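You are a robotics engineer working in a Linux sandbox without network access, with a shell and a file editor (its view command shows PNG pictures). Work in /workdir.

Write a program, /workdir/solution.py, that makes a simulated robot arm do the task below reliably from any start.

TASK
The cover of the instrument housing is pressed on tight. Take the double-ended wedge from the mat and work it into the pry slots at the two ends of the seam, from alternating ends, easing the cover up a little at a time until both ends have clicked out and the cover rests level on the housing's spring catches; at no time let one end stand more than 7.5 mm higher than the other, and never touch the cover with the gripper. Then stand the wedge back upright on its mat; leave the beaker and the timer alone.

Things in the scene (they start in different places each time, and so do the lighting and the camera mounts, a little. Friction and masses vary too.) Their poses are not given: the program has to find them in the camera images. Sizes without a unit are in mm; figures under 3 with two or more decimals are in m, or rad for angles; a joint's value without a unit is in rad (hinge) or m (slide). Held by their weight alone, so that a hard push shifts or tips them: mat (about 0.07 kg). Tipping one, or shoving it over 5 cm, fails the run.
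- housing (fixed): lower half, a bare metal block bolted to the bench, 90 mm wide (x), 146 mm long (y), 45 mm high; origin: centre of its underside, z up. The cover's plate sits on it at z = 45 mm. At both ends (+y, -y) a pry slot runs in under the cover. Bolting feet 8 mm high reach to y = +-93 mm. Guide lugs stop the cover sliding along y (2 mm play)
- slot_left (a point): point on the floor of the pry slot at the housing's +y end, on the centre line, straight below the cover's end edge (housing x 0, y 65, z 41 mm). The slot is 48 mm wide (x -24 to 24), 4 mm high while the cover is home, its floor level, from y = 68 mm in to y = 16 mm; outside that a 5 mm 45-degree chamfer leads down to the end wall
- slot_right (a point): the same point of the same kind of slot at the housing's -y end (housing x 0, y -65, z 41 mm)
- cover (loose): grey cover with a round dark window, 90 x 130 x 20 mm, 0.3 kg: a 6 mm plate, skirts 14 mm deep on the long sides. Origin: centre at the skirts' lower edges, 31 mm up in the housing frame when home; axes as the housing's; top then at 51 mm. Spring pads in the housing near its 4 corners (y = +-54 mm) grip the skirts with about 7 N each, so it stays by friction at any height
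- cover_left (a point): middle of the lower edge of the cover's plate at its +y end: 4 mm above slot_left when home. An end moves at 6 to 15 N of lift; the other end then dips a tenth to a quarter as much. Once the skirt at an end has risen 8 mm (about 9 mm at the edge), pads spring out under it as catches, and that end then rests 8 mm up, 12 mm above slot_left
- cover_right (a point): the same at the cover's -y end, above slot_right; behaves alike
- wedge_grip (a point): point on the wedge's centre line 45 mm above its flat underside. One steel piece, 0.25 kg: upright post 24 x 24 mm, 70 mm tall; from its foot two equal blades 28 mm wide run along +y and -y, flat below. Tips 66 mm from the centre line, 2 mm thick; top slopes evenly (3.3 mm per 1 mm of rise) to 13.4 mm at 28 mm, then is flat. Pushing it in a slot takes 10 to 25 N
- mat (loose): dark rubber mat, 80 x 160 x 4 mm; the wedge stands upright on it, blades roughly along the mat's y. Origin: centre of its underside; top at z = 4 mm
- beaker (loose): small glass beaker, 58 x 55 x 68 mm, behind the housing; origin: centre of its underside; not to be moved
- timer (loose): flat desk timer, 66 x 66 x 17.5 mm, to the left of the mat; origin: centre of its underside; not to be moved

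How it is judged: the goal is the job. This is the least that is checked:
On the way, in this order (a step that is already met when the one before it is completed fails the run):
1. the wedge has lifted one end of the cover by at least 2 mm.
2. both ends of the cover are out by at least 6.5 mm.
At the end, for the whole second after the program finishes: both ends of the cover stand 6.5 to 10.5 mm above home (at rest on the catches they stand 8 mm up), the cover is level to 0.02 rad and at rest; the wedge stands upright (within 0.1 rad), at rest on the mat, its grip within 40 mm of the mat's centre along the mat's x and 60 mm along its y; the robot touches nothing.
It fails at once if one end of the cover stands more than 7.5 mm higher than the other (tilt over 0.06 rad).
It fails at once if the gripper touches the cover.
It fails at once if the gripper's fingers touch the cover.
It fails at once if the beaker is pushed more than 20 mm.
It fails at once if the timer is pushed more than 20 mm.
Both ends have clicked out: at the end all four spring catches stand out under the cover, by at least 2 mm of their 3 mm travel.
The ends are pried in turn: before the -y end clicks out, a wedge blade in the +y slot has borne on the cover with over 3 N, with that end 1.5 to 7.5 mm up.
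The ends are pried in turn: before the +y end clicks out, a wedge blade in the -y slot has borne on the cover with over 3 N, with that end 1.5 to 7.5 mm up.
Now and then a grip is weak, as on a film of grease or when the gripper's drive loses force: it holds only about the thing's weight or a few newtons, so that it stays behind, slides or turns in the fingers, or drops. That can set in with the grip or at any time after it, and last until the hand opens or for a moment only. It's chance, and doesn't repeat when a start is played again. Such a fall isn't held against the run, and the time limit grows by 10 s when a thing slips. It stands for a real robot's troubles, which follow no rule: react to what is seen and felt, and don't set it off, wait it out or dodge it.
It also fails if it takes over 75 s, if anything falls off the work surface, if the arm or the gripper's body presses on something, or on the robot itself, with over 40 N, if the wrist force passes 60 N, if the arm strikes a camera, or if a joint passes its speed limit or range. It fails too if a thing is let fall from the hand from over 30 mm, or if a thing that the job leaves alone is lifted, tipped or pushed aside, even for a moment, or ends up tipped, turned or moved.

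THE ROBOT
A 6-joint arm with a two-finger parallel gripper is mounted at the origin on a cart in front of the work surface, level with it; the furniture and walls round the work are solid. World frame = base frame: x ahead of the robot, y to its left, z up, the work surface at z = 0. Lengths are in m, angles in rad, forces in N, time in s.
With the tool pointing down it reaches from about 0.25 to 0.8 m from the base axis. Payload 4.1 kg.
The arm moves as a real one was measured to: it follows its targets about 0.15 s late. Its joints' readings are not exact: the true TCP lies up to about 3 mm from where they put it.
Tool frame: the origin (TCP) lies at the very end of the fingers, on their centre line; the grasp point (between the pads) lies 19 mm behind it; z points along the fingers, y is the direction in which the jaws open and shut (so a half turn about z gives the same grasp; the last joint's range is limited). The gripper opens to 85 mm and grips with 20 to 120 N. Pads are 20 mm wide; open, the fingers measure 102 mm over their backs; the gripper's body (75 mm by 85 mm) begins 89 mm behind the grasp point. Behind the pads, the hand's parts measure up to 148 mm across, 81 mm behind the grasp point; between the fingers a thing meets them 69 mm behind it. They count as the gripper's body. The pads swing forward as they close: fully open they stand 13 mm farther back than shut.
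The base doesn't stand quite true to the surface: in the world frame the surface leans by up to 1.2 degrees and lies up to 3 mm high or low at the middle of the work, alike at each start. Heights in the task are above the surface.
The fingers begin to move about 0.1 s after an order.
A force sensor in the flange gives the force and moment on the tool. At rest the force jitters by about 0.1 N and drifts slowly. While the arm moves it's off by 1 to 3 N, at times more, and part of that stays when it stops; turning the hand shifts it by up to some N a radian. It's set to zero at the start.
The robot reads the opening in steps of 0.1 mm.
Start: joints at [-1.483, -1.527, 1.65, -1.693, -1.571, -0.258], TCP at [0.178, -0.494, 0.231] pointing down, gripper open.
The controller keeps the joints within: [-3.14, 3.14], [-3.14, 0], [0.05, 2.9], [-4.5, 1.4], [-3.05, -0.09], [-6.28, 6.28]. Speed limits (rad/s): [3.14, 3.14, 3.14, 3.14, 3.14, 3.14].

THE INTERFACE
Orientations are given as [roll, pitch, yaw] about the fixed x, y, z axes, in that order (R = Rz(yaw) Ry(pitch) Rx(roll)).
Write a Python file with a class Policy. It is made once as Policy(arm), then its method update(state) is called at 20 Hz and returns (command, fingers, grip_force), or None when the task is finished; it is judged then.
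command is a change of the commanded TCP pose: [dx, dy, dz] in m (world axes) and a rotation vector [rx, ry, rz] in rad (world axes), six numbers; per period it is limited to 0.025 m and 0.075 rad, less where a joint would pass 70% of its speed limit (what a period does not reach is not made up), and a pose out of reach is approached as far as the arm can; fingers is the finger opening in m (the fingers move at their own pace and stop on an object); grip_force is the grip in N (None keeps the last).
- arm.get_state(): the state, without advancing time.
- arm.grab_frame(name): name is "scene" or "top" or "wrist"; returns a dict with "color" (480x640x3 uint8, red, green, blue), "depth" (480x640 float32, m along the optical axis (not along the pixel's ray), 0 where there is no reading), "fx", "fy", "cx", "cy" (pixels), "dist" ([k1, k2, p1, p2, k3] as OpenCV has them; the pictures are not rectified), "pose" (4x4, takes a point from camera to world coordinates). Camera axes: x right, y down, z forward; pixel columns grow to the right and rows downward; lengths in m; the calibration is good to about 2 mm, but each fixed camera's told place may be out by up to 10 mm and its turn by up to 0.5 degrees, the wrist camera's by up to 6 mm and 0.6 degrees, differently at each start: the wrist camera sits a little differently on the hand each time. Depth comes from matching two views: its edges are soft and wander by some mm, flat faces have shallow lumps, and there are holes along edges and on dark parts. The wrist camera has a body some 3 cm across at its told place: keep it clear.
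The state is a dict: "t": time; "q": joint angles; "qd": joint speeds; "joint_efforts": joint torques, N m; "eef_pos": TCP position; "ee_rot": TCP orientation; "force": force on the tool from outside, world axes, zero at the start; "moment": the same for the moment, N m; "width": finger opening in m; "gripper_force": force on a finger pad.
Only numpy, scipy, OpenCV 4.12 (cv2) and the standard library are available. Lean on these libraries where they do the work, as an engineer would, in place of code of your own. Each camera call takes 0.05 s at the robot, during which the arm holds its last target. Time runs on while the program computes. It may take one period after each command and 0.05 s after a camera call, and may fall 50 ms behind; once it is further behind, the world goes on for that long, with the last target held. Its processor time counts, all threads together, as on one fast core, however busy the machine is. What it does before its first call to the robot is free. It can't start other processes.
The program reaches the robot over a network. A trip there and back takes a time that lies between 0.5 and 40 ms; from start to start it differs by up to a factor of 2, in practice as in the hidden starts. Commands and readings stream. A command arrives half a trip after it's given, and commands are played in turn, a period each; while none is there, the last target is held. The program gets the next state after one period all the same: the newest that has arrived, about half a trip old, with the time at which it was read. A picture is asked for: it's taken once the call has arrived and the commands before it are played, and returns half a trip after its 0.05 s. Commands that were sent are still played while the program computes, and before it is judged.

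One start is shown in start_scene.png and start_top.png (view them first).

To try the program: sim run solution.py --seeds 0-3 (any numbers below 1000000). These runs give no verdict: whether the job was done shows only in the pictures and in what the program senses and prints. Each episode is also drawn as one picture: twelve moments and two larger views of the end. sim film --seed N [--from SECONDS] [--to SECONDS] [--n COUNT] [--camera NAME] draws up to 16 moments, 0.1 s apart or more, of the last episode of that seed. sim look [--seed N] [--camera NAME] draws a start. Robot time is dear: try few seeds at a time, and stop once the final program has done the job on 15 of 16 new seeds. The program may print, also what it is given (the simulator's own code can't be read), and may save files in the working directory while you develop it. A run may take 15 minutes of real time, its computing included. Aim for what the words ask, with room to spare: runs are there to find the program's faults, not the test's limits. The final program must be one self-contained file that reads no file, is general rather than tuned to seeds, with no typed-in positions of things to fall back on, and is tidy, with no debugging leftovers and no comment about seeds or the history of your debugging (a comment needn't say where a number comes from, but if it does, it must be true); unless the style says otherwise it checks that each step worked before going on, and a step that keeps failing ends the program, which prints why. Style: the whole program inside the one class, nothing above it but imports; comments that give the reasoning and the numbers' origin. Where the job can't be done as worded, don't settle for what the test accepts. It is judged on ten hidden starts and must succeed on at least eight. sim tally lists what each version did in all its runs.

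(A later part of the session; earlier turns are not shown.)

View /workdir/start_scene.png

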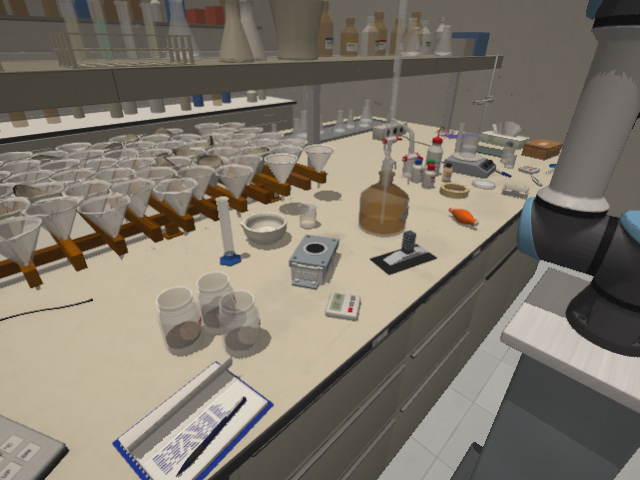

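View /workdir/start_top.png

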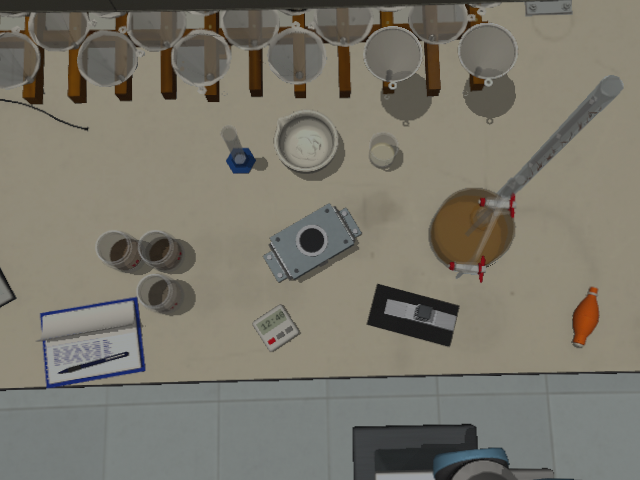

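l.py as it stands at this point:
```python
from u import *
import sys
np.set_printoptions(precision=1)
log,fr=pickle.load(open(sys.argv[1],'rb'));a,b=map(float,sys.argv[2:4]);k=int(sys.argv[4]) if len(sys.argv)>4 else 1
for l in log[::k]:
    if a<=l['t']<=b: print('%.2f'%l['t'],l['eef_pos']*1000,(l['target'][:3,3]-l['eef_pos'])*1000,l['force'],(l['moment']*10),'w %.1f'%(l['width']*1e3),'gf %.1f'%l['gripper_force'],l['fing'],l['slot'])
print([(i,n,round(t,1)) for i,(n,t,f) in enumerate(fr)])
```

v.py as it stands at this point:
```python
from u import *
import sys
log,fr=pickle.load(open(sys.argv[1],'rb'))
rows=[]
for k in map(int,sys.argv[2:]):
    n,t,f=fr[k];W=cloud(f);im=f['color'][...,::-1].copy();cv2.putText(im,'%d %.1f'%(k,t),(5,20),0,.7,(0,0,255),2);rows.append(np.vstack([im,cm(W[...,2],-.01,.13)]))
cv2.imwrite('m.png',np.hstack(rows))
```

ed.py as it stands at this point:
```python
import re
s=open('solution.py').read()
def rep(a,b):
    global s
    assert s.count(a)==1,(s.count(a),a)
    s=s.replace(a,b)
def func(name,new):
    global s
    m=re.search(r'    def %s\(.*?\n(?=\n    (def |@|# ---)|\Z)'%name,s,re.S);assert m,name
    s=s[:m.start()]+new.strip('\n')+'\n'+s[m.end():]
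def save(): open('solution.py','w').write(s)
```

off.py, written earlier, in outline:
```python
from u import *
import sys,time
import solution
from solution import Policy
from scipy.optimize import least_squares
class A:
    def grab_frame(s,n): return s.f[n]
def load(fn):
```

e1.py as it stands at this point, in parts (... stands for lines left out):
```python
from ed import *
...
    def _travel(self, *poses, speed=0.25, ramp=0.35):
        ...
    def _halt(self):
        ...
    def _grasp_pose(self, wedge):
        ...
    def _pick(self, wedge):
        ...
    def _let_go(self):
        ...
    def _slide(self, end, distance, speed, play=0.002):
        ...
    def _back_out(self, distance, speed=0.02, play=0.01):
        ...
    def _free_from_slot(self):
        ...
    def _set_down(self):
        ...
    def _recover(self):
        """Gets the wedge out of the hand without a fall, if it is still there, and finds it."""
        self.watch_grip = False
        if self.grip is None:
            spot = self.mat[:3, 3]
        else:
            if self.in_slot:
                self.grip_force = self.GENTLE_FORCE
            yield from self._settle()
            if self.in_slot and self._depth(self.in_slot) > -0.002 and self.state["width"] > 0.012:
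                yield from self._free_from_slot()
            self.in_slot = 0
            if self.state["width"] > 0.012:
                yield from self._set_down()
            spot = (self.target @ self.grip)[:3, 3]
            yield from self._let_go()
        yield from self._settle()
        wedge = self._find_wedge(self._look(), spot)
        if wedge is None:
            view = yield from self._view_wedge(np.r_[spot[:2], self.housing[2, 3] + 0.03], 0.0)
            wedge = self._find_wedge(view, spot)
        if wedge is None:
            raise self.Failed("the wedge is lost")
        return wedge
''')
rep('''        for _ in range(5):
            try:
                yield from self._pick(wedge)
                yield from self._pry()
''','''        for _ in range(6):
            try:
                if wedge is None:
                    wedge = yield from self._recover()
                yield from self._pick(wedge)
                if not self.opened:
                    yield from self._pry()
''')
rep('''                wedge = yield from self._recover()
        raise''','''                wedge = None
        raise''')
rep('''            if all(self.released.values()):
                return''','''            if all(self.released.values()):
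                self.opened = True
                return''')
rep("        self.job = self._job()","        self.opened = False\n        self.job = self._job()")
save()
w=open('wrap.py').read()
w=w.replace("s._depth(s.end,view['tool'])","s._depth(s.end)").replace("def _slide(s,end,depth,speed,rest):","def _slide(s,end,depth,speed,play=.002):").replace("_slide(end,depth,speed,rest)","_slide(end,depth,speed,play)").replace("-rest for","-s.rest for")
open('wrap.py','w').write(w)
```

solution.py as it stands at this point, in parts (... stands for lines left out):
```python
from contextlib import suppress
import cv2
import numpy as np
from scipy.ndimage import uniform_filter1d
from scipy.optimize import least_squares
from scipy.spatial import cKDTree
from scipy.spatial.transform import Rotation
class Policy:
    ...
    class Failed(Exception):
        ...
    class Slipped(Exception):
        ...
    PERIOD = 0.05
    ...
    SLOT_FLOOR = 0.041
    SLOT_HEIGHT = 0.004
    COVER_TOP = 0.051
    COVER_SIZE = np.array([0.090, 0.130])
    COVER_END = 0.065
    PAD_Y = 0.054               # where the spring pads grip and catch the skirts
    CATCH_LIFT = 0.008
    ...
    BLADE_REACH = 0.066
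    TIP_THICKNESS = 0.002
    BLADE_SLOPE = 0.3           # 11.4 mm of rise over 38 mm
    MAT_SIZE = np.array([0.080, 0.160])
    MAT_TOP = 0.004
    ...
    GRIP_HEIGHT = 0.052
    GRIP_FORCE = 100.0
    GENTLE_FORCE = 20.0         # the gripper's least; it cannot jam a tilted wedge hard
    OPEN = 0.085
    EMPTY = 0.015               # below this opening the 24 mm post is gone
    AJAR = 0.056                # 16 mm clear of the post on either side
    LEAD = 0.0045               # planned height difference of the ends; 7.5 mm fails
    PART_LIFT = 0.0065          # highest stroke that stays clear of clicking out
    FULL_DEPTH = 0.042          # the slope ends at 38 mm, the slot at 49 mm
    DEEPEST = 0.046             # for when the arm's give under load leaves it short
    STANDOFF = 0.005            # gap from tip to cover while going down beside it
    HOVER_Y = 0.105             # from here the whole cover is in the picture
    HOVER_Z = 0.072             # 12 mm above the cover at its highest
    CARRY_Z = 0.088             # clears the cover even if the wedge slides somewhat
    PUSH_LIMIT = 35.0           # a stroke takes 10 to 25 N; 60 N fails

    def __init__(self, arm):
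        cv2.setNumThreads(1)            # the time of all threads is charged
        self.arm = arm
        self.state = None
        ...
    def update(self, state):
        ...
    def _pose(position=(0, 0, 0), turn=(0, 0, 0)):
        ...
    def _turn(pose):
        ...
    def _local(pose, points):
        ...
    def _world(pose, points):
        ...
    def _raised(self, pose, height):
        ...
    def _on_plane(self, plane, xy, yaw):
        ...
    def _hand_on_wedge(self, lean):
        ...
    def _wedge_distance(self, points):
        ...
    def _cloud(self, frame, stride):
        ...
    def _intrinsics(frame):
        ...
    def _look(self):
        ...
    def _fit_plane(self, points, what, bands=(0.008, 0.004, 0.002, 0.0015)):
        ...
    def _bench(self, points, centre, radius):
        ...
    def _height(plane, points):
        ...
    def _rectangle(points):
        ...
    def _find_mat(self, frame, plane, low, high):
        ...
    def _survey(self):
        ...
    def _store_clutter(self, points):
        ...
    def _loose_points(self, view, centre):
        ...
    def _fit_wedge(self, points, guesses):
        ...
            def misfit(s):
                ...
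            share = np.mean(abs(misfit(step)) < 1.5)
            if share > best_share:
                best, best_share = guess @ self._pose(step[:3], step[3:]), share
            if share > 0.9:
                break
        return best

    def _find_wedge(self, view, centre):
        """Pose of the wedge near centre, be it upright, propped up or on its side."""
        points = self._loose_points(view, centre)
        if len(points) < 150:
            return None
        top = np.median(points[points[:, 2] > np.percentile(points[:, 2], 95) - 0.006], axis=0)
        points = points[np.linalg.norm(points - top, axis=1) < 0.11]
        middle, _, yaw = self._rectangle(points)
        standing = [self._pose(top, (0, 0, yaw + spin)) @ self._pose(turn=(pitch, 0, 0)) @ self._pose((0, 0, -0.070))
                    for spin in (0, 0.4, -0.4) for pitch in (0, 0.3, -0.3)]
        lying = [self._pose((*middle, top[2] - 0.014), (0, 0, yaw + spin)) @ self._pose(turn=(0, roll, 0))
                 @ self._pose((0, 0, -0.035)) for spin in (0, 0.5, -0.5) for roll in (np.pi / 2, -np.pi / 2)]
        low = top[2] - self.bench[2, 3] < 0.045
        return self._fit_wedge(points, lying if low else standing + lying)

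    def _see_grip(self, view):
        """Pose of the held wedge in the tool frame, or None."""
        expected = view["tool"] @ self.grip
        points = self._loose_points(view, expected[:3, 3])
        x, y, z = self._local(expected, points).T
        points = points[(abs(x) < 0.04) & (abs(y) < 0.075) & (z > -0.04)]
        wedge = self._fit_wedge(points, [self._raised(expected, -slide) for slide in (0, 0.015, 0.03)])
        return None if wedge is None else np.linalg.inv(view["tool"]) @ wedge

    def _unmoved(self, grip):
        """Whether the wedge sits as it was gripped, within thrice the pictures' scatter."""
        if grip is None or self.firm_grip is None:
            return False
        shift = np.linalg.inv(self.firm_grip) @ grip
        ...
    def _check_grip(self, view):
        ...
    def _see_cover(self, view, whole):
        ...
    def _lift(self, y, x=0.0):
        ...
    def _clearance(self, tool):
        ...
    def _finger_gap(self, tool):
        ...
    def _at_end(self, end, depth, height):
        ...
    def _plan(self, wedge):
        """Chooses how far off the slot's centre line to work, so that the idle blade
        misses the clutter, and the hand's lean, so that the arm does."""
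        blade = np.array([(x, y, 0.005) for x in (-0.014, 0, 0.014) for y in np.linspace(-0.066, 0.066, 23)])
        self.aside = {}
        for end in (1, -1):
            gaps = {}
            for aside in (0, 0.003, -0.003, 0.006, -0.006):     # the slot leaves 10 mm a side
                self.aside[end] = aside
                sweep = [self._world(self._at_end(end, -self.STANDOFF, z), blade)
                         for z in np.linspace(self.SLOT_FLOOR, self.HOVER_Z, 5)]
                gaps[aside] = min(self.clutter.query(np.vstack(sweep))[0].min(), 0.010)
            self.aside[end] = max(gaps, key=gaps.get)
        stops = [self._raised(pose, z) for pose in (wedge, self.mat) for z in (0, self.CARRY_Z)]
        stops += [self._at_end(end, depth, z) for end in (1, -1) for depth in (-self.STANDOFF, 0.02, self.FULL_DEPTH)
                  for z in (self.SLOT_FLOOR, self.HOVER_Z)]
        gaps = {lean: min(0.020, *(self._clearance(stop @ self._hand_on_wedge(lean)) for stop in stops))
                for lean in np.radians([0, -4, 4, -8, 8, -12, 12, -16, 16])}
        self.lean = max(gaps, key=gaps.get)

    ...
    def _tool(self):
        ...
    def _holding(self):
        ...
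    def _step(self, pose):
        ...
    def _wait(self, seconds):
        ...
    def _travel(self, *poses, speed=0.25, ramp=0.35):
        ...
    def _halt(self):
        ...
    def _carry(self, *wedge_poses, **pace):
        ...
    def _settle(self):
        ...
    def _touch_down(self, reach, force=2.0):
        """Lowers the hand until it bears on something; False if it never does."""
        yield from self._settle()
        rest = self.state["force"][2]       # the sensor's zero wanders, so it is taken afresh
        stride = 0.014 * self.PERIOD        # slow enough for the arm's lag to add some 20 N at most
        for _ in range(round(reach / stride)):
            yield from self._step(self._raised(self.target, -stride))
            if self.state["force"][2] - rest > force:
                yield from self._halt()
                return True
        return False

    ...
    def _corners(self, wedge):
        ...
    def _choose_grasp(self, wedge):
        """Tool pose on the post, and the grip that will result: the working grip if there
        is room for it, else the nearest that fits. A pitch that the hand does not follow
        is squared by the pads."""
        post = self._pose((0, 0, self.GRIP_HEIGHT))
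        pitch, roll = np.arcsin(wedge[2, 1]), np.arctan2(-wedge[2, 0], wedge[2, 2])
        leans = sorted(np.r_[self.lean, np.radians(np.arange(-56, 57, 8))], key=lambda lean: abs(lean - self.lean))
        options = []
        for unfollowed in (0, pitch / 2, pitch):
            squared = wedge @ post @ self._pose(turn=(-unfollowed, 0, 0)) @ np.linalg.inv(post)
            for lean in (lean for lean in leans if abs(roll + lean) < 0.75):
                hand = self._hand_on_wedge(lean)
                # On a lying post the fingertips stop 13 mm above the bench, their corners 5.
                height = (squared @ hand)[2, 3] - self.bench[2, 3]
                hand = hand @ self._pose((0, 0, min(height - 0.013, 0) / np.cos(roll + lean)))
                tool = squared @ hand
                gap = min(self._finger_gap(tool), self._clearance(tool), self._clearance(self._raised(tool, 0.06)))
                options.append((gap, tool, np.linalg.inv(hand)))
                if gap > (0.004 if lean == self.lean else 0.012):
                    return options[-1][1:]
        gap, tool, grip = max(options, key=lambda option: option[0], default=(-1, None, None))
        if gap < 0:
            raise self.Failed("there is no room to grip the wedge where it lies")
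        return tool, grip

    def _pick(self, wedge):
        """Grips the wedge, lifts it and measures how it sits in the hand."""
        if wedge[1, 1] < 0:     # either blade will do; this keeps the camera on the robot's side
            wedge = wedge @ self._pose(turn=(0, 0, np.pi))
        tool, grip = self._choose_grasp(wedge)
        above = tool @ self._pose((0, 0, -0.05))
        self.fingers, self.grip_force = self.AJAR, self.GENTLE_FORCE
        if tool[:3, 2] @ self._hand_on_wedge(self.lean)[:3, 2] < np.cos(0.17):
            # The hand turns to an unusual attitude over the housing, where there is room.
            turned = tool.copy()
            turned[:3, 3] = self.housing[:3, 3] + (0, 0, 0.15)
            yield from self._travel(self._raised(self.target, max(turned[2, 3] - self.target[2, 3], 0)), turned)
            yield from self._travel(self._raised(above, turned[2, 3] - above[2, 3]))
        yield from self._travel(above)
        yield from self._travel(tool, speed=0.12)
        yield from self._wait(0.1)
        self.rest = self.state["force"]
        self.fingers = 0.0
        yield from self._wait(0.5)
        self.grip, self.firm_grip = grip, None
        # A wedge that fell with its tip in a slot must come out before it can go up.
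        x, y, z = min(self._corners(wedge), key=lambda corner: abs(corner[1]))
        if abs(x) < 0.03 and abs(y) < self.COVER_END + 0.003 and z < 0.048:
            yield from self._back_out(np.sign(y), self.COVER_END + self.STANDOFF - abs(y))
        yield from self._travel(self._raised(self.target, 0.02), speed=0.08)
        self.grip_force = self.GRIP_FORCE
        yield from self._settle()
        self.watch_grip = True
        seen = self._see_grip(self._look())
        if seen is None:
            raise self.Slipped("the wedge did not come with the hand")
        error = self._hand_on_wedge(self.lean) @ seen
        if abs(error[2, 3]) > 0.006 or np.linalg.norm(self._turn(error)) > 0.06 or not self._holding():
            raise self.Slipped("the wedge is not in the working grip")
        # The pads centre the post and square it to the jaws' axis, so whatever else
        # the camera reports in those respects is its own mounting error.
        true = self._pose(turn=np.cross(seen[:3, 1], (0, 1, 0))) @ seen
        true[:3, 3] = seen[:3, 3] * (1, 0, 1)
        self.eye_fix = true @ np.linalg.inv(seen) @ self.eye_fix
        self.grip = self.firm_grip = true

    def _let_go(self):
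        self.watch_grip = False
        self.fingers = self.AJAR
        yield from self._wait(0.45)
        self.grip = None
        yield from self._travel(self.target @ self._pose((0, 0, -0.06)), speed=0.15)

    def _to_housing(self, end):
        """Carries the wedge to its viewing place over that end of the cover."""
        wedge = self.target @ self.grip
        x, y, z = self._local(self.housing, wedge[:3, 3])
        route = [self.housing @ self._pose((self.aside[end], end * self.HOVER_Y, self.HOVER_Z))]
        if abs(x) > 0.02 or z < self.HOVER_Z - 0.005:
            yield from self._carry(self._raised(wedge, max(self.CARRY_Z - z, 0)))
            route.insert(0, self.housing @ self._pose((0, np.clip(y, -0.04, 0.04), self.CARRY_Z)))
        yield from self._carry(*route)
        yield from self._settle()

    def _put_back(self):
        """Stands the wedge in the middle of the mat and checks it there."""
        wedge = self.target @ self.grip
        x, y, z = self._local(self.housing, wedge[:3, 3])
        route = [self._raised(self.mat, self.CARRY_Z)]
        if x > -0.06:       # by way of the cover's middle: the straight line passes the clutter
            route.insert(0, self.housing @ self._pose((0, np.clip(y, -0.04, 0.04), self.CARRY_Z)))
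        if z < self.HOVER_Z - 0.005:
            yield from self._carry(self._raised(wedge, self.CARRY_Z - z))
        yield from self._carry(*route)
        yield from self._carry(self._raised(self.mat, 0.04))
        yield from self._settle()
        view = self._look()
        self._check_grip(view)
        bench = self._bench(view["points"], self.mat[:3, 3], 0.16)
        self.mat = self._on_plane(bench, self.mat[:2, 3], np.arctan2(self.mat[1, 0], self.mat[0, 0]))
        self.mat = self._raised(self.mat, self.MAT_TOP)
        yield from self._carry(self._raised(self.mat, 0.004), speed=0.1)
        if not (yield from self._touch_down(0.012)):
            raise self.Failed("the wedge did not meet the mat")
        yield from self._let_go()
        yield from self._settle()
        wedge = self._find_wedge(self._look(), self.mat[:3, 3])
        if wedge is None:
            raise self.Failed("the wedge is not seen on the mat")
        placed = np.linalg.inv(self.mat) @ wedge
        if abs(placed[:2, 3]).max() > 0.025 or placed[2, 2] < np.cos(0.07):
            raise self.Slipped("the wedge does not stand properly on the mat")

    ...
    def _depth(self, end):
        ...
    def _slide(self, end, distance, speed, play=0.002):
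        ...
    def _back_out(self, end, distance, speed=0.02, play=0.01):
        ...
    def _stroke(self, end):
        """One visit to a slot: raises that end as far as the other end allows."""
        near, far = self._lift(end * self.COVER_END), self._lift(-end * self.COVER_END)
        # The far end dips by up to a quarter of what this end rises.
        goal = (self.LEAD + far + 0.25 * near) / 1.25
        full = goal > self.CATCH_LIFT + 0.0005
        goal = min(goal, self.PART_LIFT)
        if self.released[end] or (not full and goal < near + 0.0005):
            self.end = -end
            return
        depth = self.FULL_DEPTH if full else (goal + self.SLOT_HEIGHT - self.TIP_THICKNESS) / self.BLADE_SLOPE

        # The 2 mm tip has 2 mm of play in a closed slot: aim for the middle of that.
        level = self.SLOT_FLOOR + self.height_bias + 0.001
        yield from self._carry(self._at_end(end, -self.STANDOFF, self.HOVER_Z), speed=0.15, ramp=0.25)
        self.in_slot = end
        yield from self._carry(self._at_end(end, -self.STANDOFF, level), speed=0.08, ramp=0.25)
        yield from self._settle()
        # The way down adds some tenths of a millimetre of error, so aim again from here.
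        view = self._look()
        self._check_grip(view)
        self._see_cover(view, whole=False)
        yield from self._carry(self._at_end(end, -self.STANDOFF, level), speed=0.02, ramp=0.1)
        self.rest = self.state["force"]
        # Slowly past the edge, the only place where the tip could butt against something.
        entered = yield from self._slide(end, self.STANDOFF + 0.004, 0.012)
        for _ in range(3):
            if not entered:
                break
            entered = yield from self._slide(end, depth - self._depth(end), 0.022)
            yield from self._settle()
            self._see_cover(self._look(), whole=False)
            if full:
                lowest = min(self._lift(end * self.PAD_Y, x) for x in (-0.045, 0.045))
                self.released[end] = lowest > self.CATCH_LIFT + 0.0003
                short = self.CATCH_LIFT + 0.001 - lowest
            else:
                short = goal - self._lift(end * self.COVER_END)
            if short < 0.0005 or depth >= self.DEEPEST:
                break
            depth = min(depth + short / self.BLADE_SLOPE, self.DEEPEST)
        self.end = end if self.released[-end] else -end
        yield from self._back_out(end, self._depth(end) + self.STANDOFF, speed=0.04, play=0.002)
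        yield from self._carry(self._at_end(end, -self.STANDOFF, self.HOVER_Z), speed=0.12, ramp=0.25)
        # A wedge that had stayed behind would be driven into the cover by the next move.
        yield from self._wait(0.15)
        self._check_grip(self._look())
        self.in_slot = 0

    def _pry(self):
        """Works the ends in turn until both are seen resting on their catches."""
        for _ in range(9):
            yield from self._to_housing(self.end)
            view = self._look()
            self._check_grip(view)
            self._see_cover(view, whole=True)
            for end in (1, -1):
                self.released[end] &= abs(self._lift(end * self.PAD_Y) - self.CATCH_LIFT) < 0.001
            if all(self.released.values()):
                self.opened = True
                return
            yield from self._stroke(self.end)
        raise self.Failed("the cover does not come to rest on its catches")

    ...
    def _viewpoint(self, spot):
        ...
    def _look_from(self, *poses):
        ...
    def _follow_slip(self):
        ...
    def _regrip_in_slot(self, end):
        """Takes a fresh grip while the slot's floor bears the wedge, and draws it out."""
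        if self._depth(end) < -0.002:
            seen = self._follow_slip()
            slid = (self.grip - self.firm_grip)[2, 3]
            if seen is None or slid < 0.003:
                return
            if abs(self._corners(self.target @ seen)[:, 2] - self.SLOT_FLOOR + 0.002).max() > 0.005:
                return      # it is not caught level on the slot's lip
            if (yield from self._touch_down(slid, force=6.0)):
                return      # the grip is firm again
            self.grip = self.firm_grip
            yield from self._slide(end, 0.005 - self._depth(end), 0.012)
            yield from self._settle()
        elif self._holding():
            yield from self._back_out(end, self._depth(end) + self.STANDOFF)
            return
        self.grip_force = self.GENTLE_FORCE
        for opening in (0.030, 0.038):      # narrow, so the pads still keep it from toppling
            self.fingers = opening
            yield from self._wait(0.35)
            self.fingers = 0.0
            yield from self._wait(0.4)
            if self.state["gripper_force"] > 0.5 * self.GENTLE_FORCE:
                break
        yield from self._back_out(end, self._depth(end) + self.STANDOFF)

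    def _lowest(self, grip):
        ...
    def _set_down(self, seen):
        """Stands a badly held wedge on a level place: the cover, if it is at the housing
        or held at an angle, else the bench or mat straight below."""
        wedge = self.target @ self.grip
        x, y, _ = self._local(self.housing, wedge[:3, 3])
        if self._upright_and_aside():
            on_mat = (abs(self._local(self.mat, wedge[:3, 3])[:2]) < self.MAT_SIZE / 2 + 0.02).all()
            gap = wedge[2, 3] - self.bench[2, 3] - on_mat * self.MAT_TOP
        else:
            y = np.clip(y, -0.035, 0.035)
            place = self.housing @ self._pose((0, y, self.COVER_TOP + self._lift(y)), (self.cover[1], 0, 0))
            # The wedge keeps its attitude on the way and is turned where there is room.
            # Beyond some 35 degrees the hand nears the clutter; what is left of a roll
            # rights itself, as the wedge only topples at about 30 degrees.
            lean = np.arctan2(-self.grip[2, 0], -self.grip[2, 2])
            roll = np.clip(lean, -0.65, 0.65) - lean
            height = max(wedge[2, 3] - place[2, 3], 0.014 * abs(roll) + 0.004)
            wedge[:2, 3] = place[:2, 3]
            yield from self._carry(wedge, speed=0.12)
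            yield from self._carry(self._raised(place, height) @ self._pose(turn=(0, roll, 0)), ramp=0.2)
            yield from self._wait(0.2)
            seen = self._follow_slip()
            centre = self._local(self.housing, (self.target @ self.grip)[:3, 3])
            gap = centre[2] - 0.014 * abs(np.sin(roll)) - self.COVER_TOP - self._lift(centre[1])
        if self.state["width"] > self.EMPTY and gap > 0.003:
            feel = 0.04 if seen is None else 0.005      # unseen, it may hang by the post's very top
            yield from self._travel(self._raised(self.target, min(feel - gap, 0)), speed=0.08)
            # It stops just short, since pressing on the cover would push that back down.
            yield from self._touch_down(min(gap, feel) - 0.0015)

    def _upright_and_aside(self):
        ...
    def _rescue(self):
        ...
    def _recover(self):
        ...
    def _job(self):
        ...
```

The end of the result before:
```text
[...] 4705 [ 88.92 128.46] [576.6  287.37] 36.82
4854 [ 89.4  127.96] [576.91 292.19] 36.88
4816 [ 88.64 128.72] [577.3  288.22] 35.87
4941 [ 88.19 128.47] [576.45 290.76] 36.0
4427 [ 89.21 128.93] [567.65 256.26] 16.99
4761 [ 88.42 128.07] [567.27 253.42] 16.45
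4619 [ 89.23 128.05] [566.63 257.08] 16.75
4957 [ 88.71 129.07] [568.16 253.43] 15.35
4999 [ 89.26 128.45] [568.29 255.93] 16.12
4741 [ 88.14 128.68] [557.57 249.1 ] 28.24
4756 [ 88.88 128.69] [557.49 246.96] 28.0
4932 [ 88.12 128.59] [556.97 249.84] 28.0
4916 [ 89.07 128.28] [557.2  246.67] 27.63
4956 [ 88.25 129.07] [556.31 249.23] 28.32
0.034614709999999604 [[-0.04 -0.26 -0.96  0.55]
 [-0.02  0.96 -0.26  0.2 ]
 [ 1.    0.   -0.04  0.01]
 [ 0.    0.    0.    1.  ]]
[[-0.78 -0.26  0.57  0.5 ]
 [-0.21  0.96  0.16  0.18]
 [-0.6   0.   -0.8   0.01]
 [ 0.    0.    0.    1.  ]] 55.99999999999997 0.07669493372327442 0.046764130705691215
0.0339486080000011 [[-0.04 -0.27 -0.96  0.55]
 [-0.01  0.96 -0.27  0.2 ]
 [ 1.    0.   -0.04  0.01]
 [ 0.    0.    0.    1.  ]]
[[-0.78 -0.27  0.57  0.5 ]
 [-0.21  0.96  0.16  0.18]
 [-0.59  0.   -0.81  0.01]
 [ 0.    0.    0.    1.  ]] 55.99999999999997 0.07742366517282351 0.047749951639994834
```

```bash
cd /workdir; cat > f1.txt <<'E'
FAULTS=[(lambda s,x,y,z,v: -112<x<-80 and z>70, 99,.0245),
 (lambda s,x,y,z,v: s.in_slot==1 and y<112 and z<45, 99,.0245)]
STOP=55
E
cat > f2.txt <<'E'
FAULTS=[(lambda s,x,y,z,v: x<-130 and z>60, 99,.0245),
 (lambda s,x,y,z,v: s.in_slot==1 and y<113 and z<45, .2,.0245),
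 (lambda s,x,y,z,v: abs(x)<10 and -30<y<0 and v[1]<0, .15,.0245),
 (lambda s,x,y,z,v: s.in_slot==-1 and y<-133 and z<45, 99,.04)]
STOP=70
E
cat solution.py wrap.py f1.txt > dev1.py; cat solution.py wrap.py f2.txt > dev2.py; sim run dev1.py --seeds 4; sim run dev2.py --seeds 6
```

```text
seed 4: stopped at 56.25 s: the program stopped with an error, or used up its computing time (56.25 s, 1.17 s of it while the program computed)
  peaks (forces smoothed over 0.04 s; joint_speed as a share of its limit): {'wrist_N': 16.26, 'joint_speed': 0.57}
  printed:
    Traceback (most recent call last):
      File "/workdir/dev1.py", line 881, in update
        print(s.name);pickle.dump((s.log,s.fr),open(s.name,'wb'));return None
                      ~~~~~~~~~~~^^^^^^^^^^^^^^^^^^^^^^^^^^^^^^^^
    OSError: [Errno 27] File too large
      4.6 cover 1 +0.06 --0.06 roll -0.07 H [586.18 265.13  -0.1 ] [ 0.25 -0.38 16.91] bias -0.17
      6.2 wedge (array([443.41, 114.03,   0.83]), array([ 0.75, -0.05, -4.85])) mat [444.25 107.41   1.11] 0.0
      6.2 lean -4.0 {1: 0, -1: 0} clear [43.67 35.8  23.56 27.87]
      6.2 grasp lean -4.0 clear 44 fing 107 wedge in H [-180.53 -103.05    2.58]
      9.3    grip [-0.17 -0.94 -1.01] [-0.19 -0.71  0.34]
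     10.6 FAULT at [-111.81  -79.16   88.29]
    10.7 s: the grip has given way; recovering.
     11.0    grip [-10.82  -0.21 -38.38] [0.17 3.43 0.76]
     11.8    grip [-30.42   1.45 -71.  ] [ 0.26 -7.92  4.47]
     13.3 wedge (array([551.34, 200.52,  13.06]), array([ 13.35, -91.76,  11.8 ])) mat [444.25 107.41   1.11] 0.0
     13.3 grasp lean 56.0 clear 72 fing 50 wedge in H [-52.01 -51.58  14.4 ]
     18.1    grip [47.9   3.48  3.65] [ -0.25 -60.5    0.67]
    18.1 s: the wedge is not in the working grip; recovering.
     18.5    grip [47.85  3.3   3.68] [  0.01 -60.38   0.3 ]
     19.5    grip [48.02  3.65  3.67] [ -0.29 -60.54   0.65]
     19.5 set down w 16.9 gf 105
     22.0    grip [48.16  3.44  3.68] [ -0.22 -60.73   0.62]
     23.1 set down done
     24.6 wedge (array([606.56, 233.44,  51.55]), array([ 0.49, -1.26, 19.4 ])) mat [444.25 107.41   1.11] 0.0
     24.6 grasp lean -4.0 clear 49 fing 20 wedge in H [ 10.75 -35.78  50.75]
     27.8    grip [ 3.36  0.59 -2.45] [ 0.13 -0.99 -1.46]
     29.1 cover 1 +-0.06 -0.10 roll 0.03 H [589.28 267.78   0.41] [ 0.38 -0.53 17.9 ] bias -0.17
     32.5   in   1 +2.02 --0.04 roll -0.01 H [589.28 267.78   0.47] [ 0.35 -0.55 17.9 ] depth 18.9
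     32.9 FAULT at [ -0.45 111.41  41.3 ]
    33.0 s: the grip has given way; recovering.
     35.7    grip [ 2.37 -0.26 -3.95] [-0.18 -0.47  0.92]
     36.6    grip [ 2.53  0.2  -4.42] [-0.39 -0.58  1.06]
     38.5    grip [ 2.52  0.09 -4.43] [-0.35 -0.46  1.  ]
     38.5 cover 1 +3.81 -0.02 roll -0.03 H [589.59 267.26   0.44] [ 0.4  -0.53 18.12] bias -0.17
     39.9    grip [ 2.5  -0.43 -4.44] [-0.11 -0.58  1.01]
     42.0   in   1 +3.87 --0.04 roll 0.06 H [589.59 267.26   0.41] [ 0.38 -0.53 18.12] depth 21.3
     42.5   in   1 +3.84 --0.03 roll 0.01 H [589.59 267.26   0.43] [ 0.37 -0.56 18.12] depth 22.9
     42.9   in   1 +3.92 --0.01 roll -0.03 H [589.59 267.26   0.42] [ 0.35 -0.55 18.11] depth 24.7
     44.5    grip [ 2.48 -0.69 -4.44] [-0.06 -0.41  1.03]
     46.2    grip [ 2.52 -0.55 -4.42] [-0.09 -0.51  0.96]
     46.2 cover -1 +3.82 --0.09 roll -0.09 H [584.45 262.89  -1.1 ] [ 0.34 -0.47 17.79] bias -0.17
     47.6    grip [ 2.45 -0.03 -4.45] [-0.25 -0.45  0.99]
     50.1   in   -1 +3.11 -4.37 roll 0.04 H [584.45 262.89  -1.17] [ 0.4  -0.44 17.79] depth 28.4
     50.8   in   -1 +2.87 -6.43 roll 0.01 H [584.45 262.89  -1.14] [ 0.38 -0.45 17.79] depth 35.4
     52.7    grip [ 2.47 -0.17 -4.43] [-0.2  -0.46  1.09]
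     54.4    grip [ 2.45  0.04 -4.43] [-0.3  -0.43  1.09]
     54.4 cover 1 +2.74 -6.25 roll 0.01 H [588.97 268.34   0.42] [ 0.38 -0.52 18.02] bias -0.17
    d/r19273003.pkl
seed 4 drawn, picture: /workdir/pics/film_11_4.png
1 run
seed 6: ran (17.22 s, 0.75 s of it while the program computed)
  peaks (forces smoothed over 0.04 s; joint_speed as a share of its limit): {'wrist_N': 4.3, 'joint_speed': 0.57}
  printed:
      4.2 cover 1 +0.07 --0.07 roll 0.10 H [573.51 256.5    7.92] [ 0.16 -0.39 23.81] bias -0.02
      5.7 wedge (array([432.81,  90.96,   8.92]), array([ 0.4 , -0.09, 22.34])) mat [441.13  80.09   9.11] 0.21
      5.7 lean -16.0 {1: 0, -1: 0} clear [38.63 39.01 19.38 34.77]
      5.7 grasp lean -16.0 clear 39 fing 132 wedge in H [-195.54  -94.67    2.55]
      9.0    grip [ 0.02  0.48 -1.09] [-0.37 -0.92  0.02]
      9.6 FAULT at [-194.96  -94.66   62.92]
    9.7 s: the grip has given way; recovering.
     10.0 grip None
     10.0 set down w 24.5 gf 0
     14.0 set down done
     15.5 wedge (array([494.45, -27.17,  58.66]), array([-91.32,   0.95,   0.09])) mat [441.13  80.09   9.11] 0.21
    Stopped: there is no room to grip the wedge where it lies.
    d/r19384080.pkl
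seed 6 drawn, picture: /workdir/pics/film_12_6.png
1 run
```

```bash
cd /workdir; rm d/r19273003.pkl; python3 l.py d/r19384080.pkl 9.5 15 4|cut -c1-200; python3 v.py d/r19384080.pkl 5 6 7
```

View /workdir/m.png

```text
9.66 [437.9  92.6 117.8] [ 1.2  1.2 11.4] [ 2.8 -4.7 -1.9] [-3.5  5.4 -1.6] w 19.3 gf 104.8 0.0 0
9.86 [438.7  93.4 128.2] [0.4 0.5 0.9] [ 2.2 -4.5  0.5] [-2.6  3.6 -1.5] w 24.5 gf 0.0 0.0 0
10.13 [439.   93.8 129.1] [-0.   0.  -1.7] [ 1.9 -4.4  0.4] [-2.7  3.9 -1.5] w 24.5 gf 0.0 0.0 0
10.33 [439.1  93.8 127.3] [ -0.1   0.  -10.1] [ 2.1 -4.9  1. ] [-2.6  3.5 -1.5] w 24.5 gf 0.0 0.0 0
10.53 [439.1  93.8 117.8] [ -0.1   0.  -16.6] [ 2.7 -4.4  1.3] [-2.5  3.5 -1.5] w 24.5 gf 0.0 0.0 0
10.73 [439.1  93.8 102.6] [ -0.1   0.  -14.7] [ 2.3 -5.   0.6] [-2.3  3.6 -1.5] w 24.5 gf 0.0 0.0 0
10.93 [439.   93.8  89.5] [ 0.  -0.  -5.8] [ 1.7 -5.1  1.1] [-2.5  3.7 -1.5] w 24.5 gf 0.0 0.0 0
11.13 [439.   93.8  84.3] [ 0.  -0.  -0.6] [ 2.2 -5.2  1.4] [-2.6  3.5 -1.7] w 24.5 gf 0.0 0.0 0
11.33 [439.   93.9  83.7] [ 0.  -0.  -1.4] [ 2.6 -4.9  1.2] [-2.4  3.5 -1.7] w 24.5 gf 0.0 0.0 0
11.53 [439.1  93.8  82.4] [-0.  -0.  -2.9] [ 2.6 -5.   1.4] [-2.4  3.4 -1.7] w 24.5 gf 0.0 0.0 0
11.73 [439.   93.8  79.8] [-0.   0.  -3.1] [ 2.5 -4.5  1.3] [-2.3  3.4 -1.6] w 24.5 gf 0.0 0.0 0
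11.93 [439.   93.9  77. ] [-0.  -0.  -3.1] [ 2.4 -5.1  1.5] [-2.4  3.4 -1.7] w 24.5 gf 0.0 0.0 0
12.13 [439.   93.8  74.2] [-0.  -0.  -3.1] [ 2.4 -5.   1.3] [-2.5  3.5 -1.6] w 24.5 gf 0.0 0.0 0
12.33 [439.   93.8  71.4] [-0.  -0.  -3.1] [ 2.3 -4.9  1.5] [-2.4  3.4 -1.6] w 24.5 gf 0.0 0.0 0
12.53 [439.   93.8  68.6] [-0.  -0.  -3.1] [ 2.4 -5.1  1.8] [-2.4  3.4 -1.7] w 24.5 gf 0.0 0.0 0
12.73 [439.   93.8  65.8] [-0.  -0.  -3.1] [ 2.  -5.1  1.2] [-2.6  3.4 -1.8] w 24.5 gf 0.0 0.0 0
12.93 [439.   93.8  63. ] [-0.   0.  -3.1] [ 2.3 -4.6  1.4] [-2.4  3.5 -1.7] w 24.5 gf 0.0 0.0 0
13.13 [439.   93.8  60.2] [-0.   0.  -3.1] [ 2.7 -4.6  1.2] [-2.5  3.5 -1.7] w 24.5 gf 0.0 0.0 0
13.33 [439.   93.8  57.4] [-0.  -0.  -3.1] [ 2.5 -5.3  1.1] [-2.5  3.4 -1.7] w 24.5 gf 0.0 0.0 0
13.53 [439.   93.8  54.6] [-0.   0.  -3.1] [ 2.4 -4.7  1.1] [-2.5  3.5 -1.6] w 24.5 gf 0.0 0.0 0
13.73 [439.   93.8  51.8] [-0.  -0.  -3.1] [ 2.6 -5.2  0.8] [-2.5  3.5 -1.7] w 24.5 gf 0.0 0.0 0
13.93 [439.   93.8  49. ] [-0.  -0.  -3.1] [ 2.2 -5.   0.9] [-2.7  3.6 -1.6] w 24.5 gf 0.0 0.0 0
14.13 [439.   93.8  46.2] [-0.  0. -1.] [ 2.  -4.8  1.3] [-2.5  3.5 -1.7] w 24.5 gf 0.0 0.056 0
14.33 [439.   93.8  45.3] [ 0.  -0.  -0.1] [ 2.2 -4.7  1.2] [-2.4  3.5 -1.6] w 49.1 gf 0.0 0.056 0
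14.53 [439.   93.8  45.2] [-0.8 -0.4  3.1] [ 2.2 -4.7  1.3] [-2.4  3.4 -1.5] w 55.9 gf 0.0 0.056 0
14.73 [438.   93.4  48.5] [-4.6 -2.1 18.3] [ 2.4 -4.8  0.8] [-2.5  3.5 -1.6] w 55.9 gf 0.0 0.056 0
14.93 [433.7  91.4  65.7] [-7.  -3.  26.9] [ 2.3 -4.7  0.1] [-2.8  3.7 -1.7] w 55.9 gf 0.0 0.056 0
[(0, 'wrist', 0.0), (1, 'top', 0.0), (2, 'wrist', 4.2), (3, 'wrist', 5.7), (4, 'wrist', 9.0), (5, 'wrist', 10.0), (6, 'wrist', 15.5), (7, 'wrist', 15.5), (8, 'scene', 15.5), (9, 'top', 15.5)]
```

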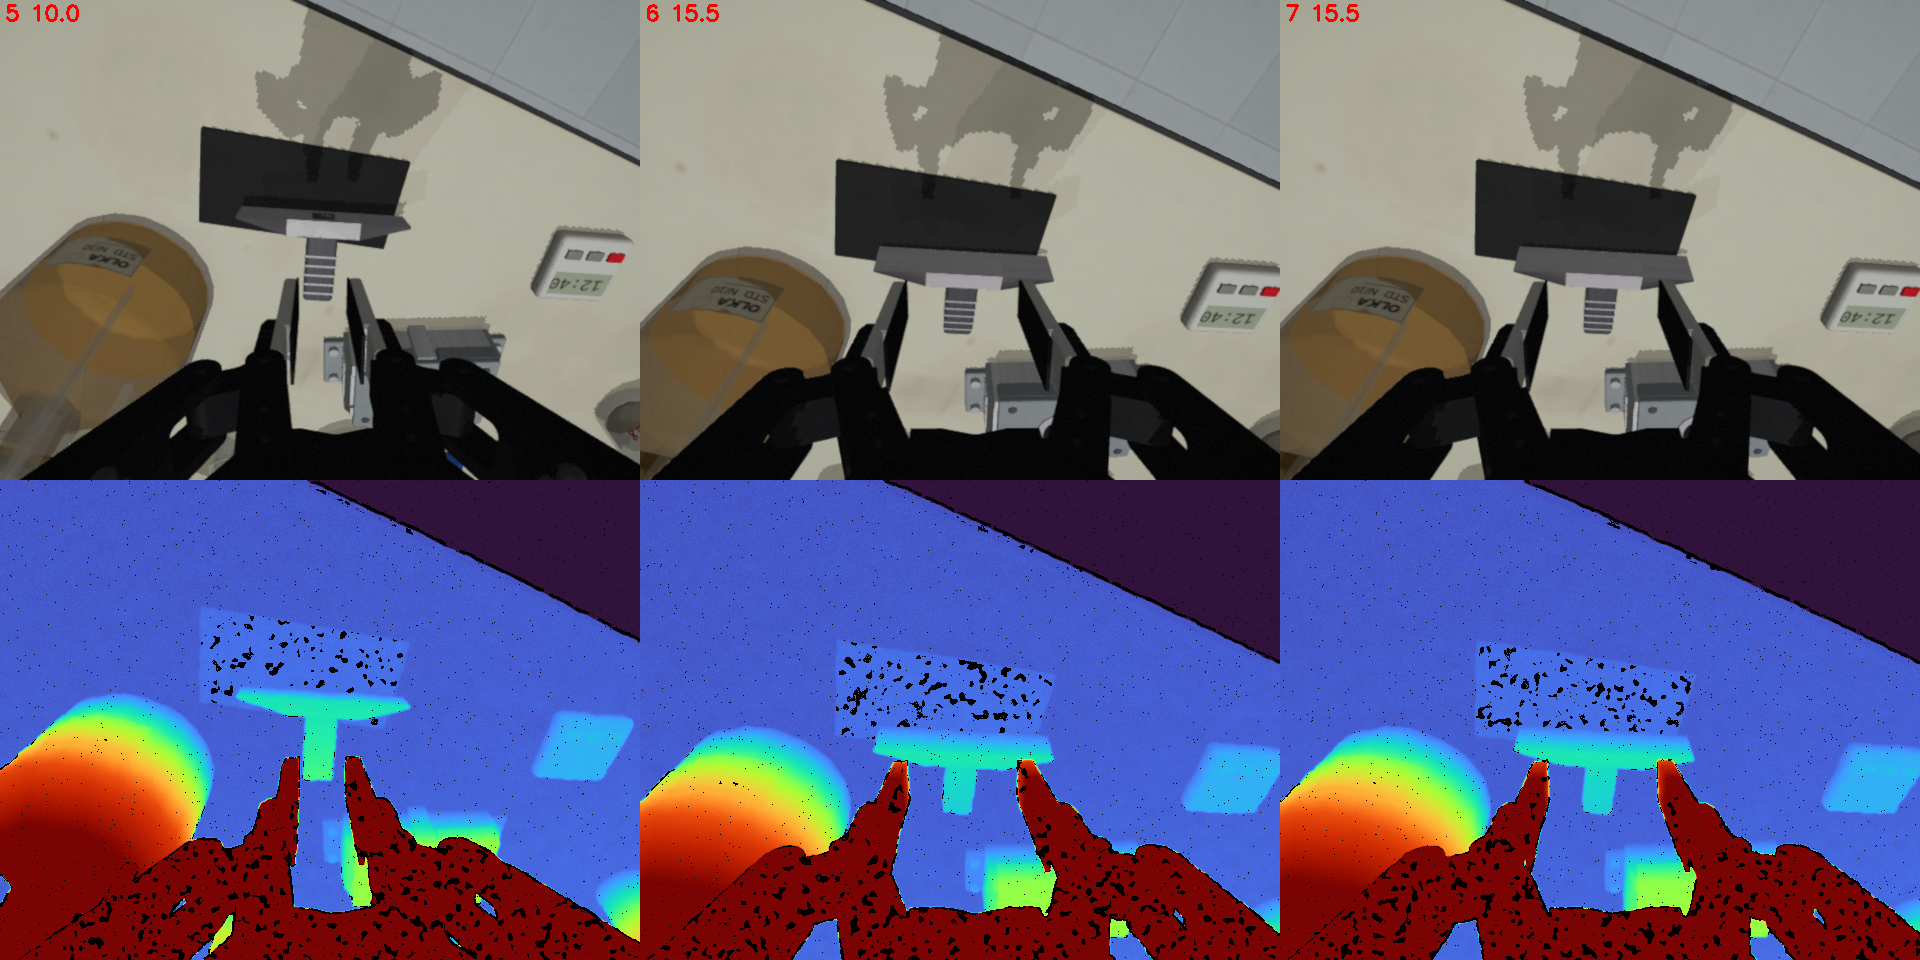

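```bash
cd /workdir; cat > e5.py <<'E'
from ed import *
func('_find_wedge','''
    def _find_wedge(self, view, centre):
        """Pose of the wedge near centre, be it upright, propped up or on its side."""
        loose = self._loose_points(view, centre)
        # Points within about 12 mm of each other, seen from above, are one thing.
        cells = tuple(np.int32((loose[:, :2] - centre[:2] + 0.16) / 0.004).T)
        taken = np.zeros((81, 81), np.uint8)
        taken[cells] = 1
        things = cv2.connectedComponents(cv2.dilate(taken, np.ones((3, 3), np.uint8)))[1][cells]
        sizes = np.bincount(things)
        for thing in np.argsort(-sizes)[:np.sum(sizes > 300)]:
            points = loose[things == thing]
            top = np.median(points[points[:, 2] > np.percentile(points[:, 2], 95) - 0.006], axis=0)
            middle, _, yaw = self._rectangle(points)
            standing = [self._pose(top, (0, 0, yaw + spin)) @ self._pose(turn=(pitch, 0, 0))
                        @ self._pose((0, 0, -0.070)) for spin in (0, 0.4, -0.4) for pitch in (0, 0.3, -0.3)]
            lying = [self._pose((*middle, top[2] - 0.014), (0, 0, yaw + spin)) @ self._pose(turn=(0, roll, 0))
                     @ self._pose((0, 0, -0.035)) for spin in (0, 0.5, -0.5) for roll in (np.pi / 2, -np.pi / 2)]
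            wedge = self._fit_wedge(points, lying if top[2] - self.bench[2, 3] < 0.045 else standing + lying)
            # Standing on a tip or on its head, it is some wall that happens to fit.
            if wedge is not None and abs(wedge[2, 1]) < 0.6 and wedge[2, 2] > -0.3:
                return wedge
        return None
''')
rep("np.arange(-56, 57, 8)","np.arange(-88, 57, 8)")
rep("""            # Beyond some 35 degrees the hand nears the clutter; what is left of a roll
            # rights itself, as the wedge only topples at about 30 degrees.
""","""            # The hand may lean 65 degrees towards the robot but only 37 towards the clutter.
            # The rest, 23 degrees at most, rights itself: the wedge topples only past 30.
""")
rep("np.clip(lean, -0.65, 0.65)","np.clip(lean, *np.radians((-65, 37)))")
rep("""        seen = self._follow_slip()
        if not self._upright_and_aside():
""","""        seen = self._follow_slip()
        if seen is None and self.state["gripper_force"] < 1:
            return False        # the fingers have stalled on nothing
        if not self._upright_and_aside():
""")
rep("""        yield from self._settle()
        wedge = self._find_wedge(self._look(), spot)
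        if wedge is None:
""","""        wedge = None
        if self.target[2, 2] < -np.cos(0.4):        # pointing down, the hand may see it from here
            yield from self._settle()
            wedge = self._find_wedge(self._look(), spot)
        if wedge is None:
""")
rep("gaps = {lean: min(0.020,","gaps = {lean: min(0.015,")
rep("goal < near + 0.0005)","goal < near + 0.001)")
rep("CARRY_Z = 0.088 ","CARRY_Z = 0.082 ")
func('_to_housing','''
    def _crossing(self, wedge):
        """Two wedge poses, before and over the cover, for crossing the housing's long
        side. The straight way between the mat and the -y end would pass the clutter."""
        y = np.clip(self._local(self.housing, wedge[:3, 3])[1], -0.04, 0.04)
        return [self.housing @ self._pose((x, y, self.CARRY_Z)) for x in (-0.10, 0)]

    def _carry_to(self, goal):
        """Carries the wedge to a pose over the mat or the cover, staying low near the mat,
        where a wedge that slips out then has little way to fall."""
        wedge = self.target @ self.grip
        (x, _, z), goal_x = self._local(self.housing, wedge[:3, 3]), self._local(self.housing, goal[:3, 3])[0]
        on_mat = abs(self._local(self.mat, wedge[:3, 3])[:2]).max() < 0.04
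        if not on_mat and z < self.HOVER_Z - 0.005:
            yield from self._carry(self._raised(wedge, self.CARRY_Z - z))
        before, over = self._crossing(wedge)
        if goal_x < -0.06:
            route = [over, before] if x > -0.06 else []
        else:
            route = [before, over] if on_mat else [over] if abs(x) > 0.03 else []
        yield from self._carry(*route, goal)
        yield from self._settle()
''')
rep("""            yield from self._to_housing(self.end)
""","""            yield from self._carry_to(self.housing @ self._pose((self.aside[self.end], self.end * self.HOVER_Y, self.HOVER_Z)))
""")
a=s.index("        wedge = self.target @ self.grip\n        x, y, z = self._local(self.housing, wedge[:3, 3])\n        route = [self._raised(self.mat");b=s.index("        view = self._look()",a)
import ed
ed.s=ed.s.replace(ed.s[ed.s.index("        wedge = self.target @ self.grip\n        x, y, z = self._local(self.housing, wedge[:3, 3])\n        route = [self._raised(self.mat"):ed.s.index("        view = self._look()\n        self._check_grip(view)\n        bench")],"        yield from self._carry_to(self._raised(self.mat, 0.028))\n")
save()
w=open('wrap.py').read()
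w=w.replace("pickle.dump((s.log,s.fr)","pickle.dump((s.log,s.fr if len(s.fr)<22 else s.fr[:5]+s.fr[-16:])")
open('wrap.py','w').write(w)
E
python3 e5.py; python3 - <<'E'
from off import *
p,view,log,fr=load('d/r19384080.pkl');p.lean=np.radians(-8);rough=p.housing[:3,3];v=view(2);p.housing=log[5]['housing'];p._see_cover(v,True);p._store_clutter(p.clutter.data+p.housing[:3,3]-rough)
for i in (6,7):
    v=view(i)
    t=time.process_time();W=p._find_wedge(v,np.array([.44,.09,.01]));print(time.process_time()-t,W)
    if W[1,1]<0:W=W@p._pose(turn=(0,0,np.pi))
    t,g=p._choose_grasp(W);print(t,np.degrees(np.arctan2(-g[2,0],-g[2,2])),p._clearance(t),p._finger_gap(t))
E
sed -i 's/x<-130 and z>60, 99,.0245/x<-130 and z>45, 99,.0245/' f2.txt;  cat solution.py wrap.py f2.txt > dev2.py; sim run dev2.py --seeds 6
```

```text
0.024312118999999743 [[-0.09 -0.31  0.95  0.45]
 [-0.03  0.95  0.31  0.1 ]
 [-1.    0.   -0.1   0.02]
 [ 0.    0.    0.    1.  ]]
[[-0.73 -0.31 -0.61  0.5 ]
 [-0.24  0.95 -0.2   0.12]
 [ 0.64  0.   -0.77  0.02]
 [ 0.    0.    0.    1.  ]] -56.000000000000014 0.022101611723007876 0.017901885463380868
0.02191367100000008 [[-0.09 -0.31  0.95  0.45]
 [-0.03  0.95  0.31  0.11]
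 [-1.    0.   -0.1   0.02]
 [ 0.    0.    0.    1.  ]]
[[-0.73 -0.31 -0.6   0.5 ]
 [-0.24  0.95 -0.2   0.12]
 [ 0.64  0.   -0.77  0.02]
 [ 0.    0.    0.    1.  ]] -56.000000000000014 0.02228361776697655 0.01805533468881919
seed 6: stopped at 42.59 s: the arm or the gripper's body pressed on something with over 40 N (arm wrist2 on reagent_shelf_c1) (42.59 s, 1.07 s of it while the program computed)
  peaks (forces smoothed over 0.04 s; joint_speed as a share of its limit): {'wrist_N': 28.74, 'joint_speed': 0.57}
  printed:
      4.5 cover 1 +0.06 --0.06 roll 0.11 H [573.48 256.22   7.94] [ 0.16 -0.4  23.72] bias -0.04
      6.1 wedge (array([432.77,  90.98,   8.87]), array([ 0.44, -0.23, 22.35])) mat [441.09  79.81   9.1 ] 0.21
      6.1 lean -8.0 {1: 0, -1: 0} clear [30.95 28.69 21.1  47.56]
      6.1 grasp lean -8.0 clear 31 fing 133 wedge in H [-195.28  -94.67    2.47]
      9.4    grip [ 0.59  0.52 -0.8 ] [-0.33 -0.79 -0.02]
     10.0 FAULT at [-150.46  -69.6    49.62]
    10.2 s: the grip has given way; recovering.
     10.5    grip [ -3.54 -25.29 -23.66] [-87.65   0.39  -2.32]
     10.5 set down w 24.5 gf 0
    11.6 s: the wedge has run into something; recovering.
     11.9    grip [ -2.76  -1.61 -33.04] [ 0.58 -0.33 -1.78]
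     11.9 set down w 24.5 gf 4
     11.9 set down done
     13.5 wedge (array([509.7 , 178.8 ,   6.38]), array([ 0.73, -0.87, 22.52])) mat [441.09  79.81   9.1 ] 0.21
     13.5 grasp lean -8.0 clear 77 fing 28 wedge in H [-89.53 -45.22   0.04]
     16.3    grip [ 0.25 -0.31 -0.85] [ 0.05 -0.25 -0.02]
     18.5 cover 1 +-0.03 -0.03 roll 0.04 H [573.   258.05   8.33] [ 0.51 -0.54 23.38] bias -0.04
     22.0   in   1 +1.82 -0.02 roll -0.09 H [573.   258.05   8.41] [ 0.48 -0.55 23.38] depth 18.7
     22.3 FAULT at [ -0.33 112.59  41.26]
    22.4 s: the grip has given way; recovering.
     24.4    grip [ 0.32  1.2  -0.65] [ 0.46 -0.46  0.05]
     25.3    grip [ 0.26  0.89 -1.24] [ 0.76 -0.31 -0.18]
     26.5 cover 1 +3.59 --0.05 roll -0.04 H [572.99 257.38   8.35] [ 0.5  -0.54 23.73] bias -0.04
     27.4 FAULT at [ 0.61 -1.82 71.74]
    27.5 s: the grip has given way; recovering.
     27.8    grip [ -0.48   9.68 -24.16] [8.67 0.16 0.45]
     28.7    grip [ -0.43   9.14 -24.29] [8.56 0.11 0.42]
     28.7 set down w 15.6 gf 101
     29.9    grip [ -0.56   9.24 -24.31] [8.5  0.25 0.42]
     31.0 set down done
     32.5 wedge (array([587.48, 221.98,  58.81]), array([ 2.38, -0.3 , 23.45])) mat [441.09  79.81   9.1 ] 0.21
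     32.5 grasp lean -8.0 clear 38 fing 19 wedge in H [ -0.47 -37.9   51.41]
     35.4    grip [ 0.54  0.84 -0.42] [ 0.35 -0.81 -0.07]
     36.3 cover -1 +2.79 --0.14 roll -0.04 H [572.82 253.65   6.75] [ 0.14 -0.54 23.39] bias -0.04
     37.5 FAULT at [  -0.53 -135.81   44.84]
    37.7 s: the grip has given way; recovering.
     38.0    grip [  0.32   0.01 -14.16] [ 7.13 -0.77 -0.12]
     38.0    grip [  0.25   0.68 -13.98] [ 6.94 -0.72 -0.05]
     39.1    grip [  6.55 -30.14 -20.63] [-83.69   7.58   4.17]
     40.7 wedge (array([627.31, 122.86,  12.46]), array([ 2.93,  9.17, 23.26])) mat [441.09  79.81   9.1 ] 0.21
     40.7 grasp lean 32.0 clear 22 fing 24 wedge in H [  -1.86 -141.67    6.17]
seed 6 drawn, picture: /workdir/pics/film_13_6.png
1 run
```

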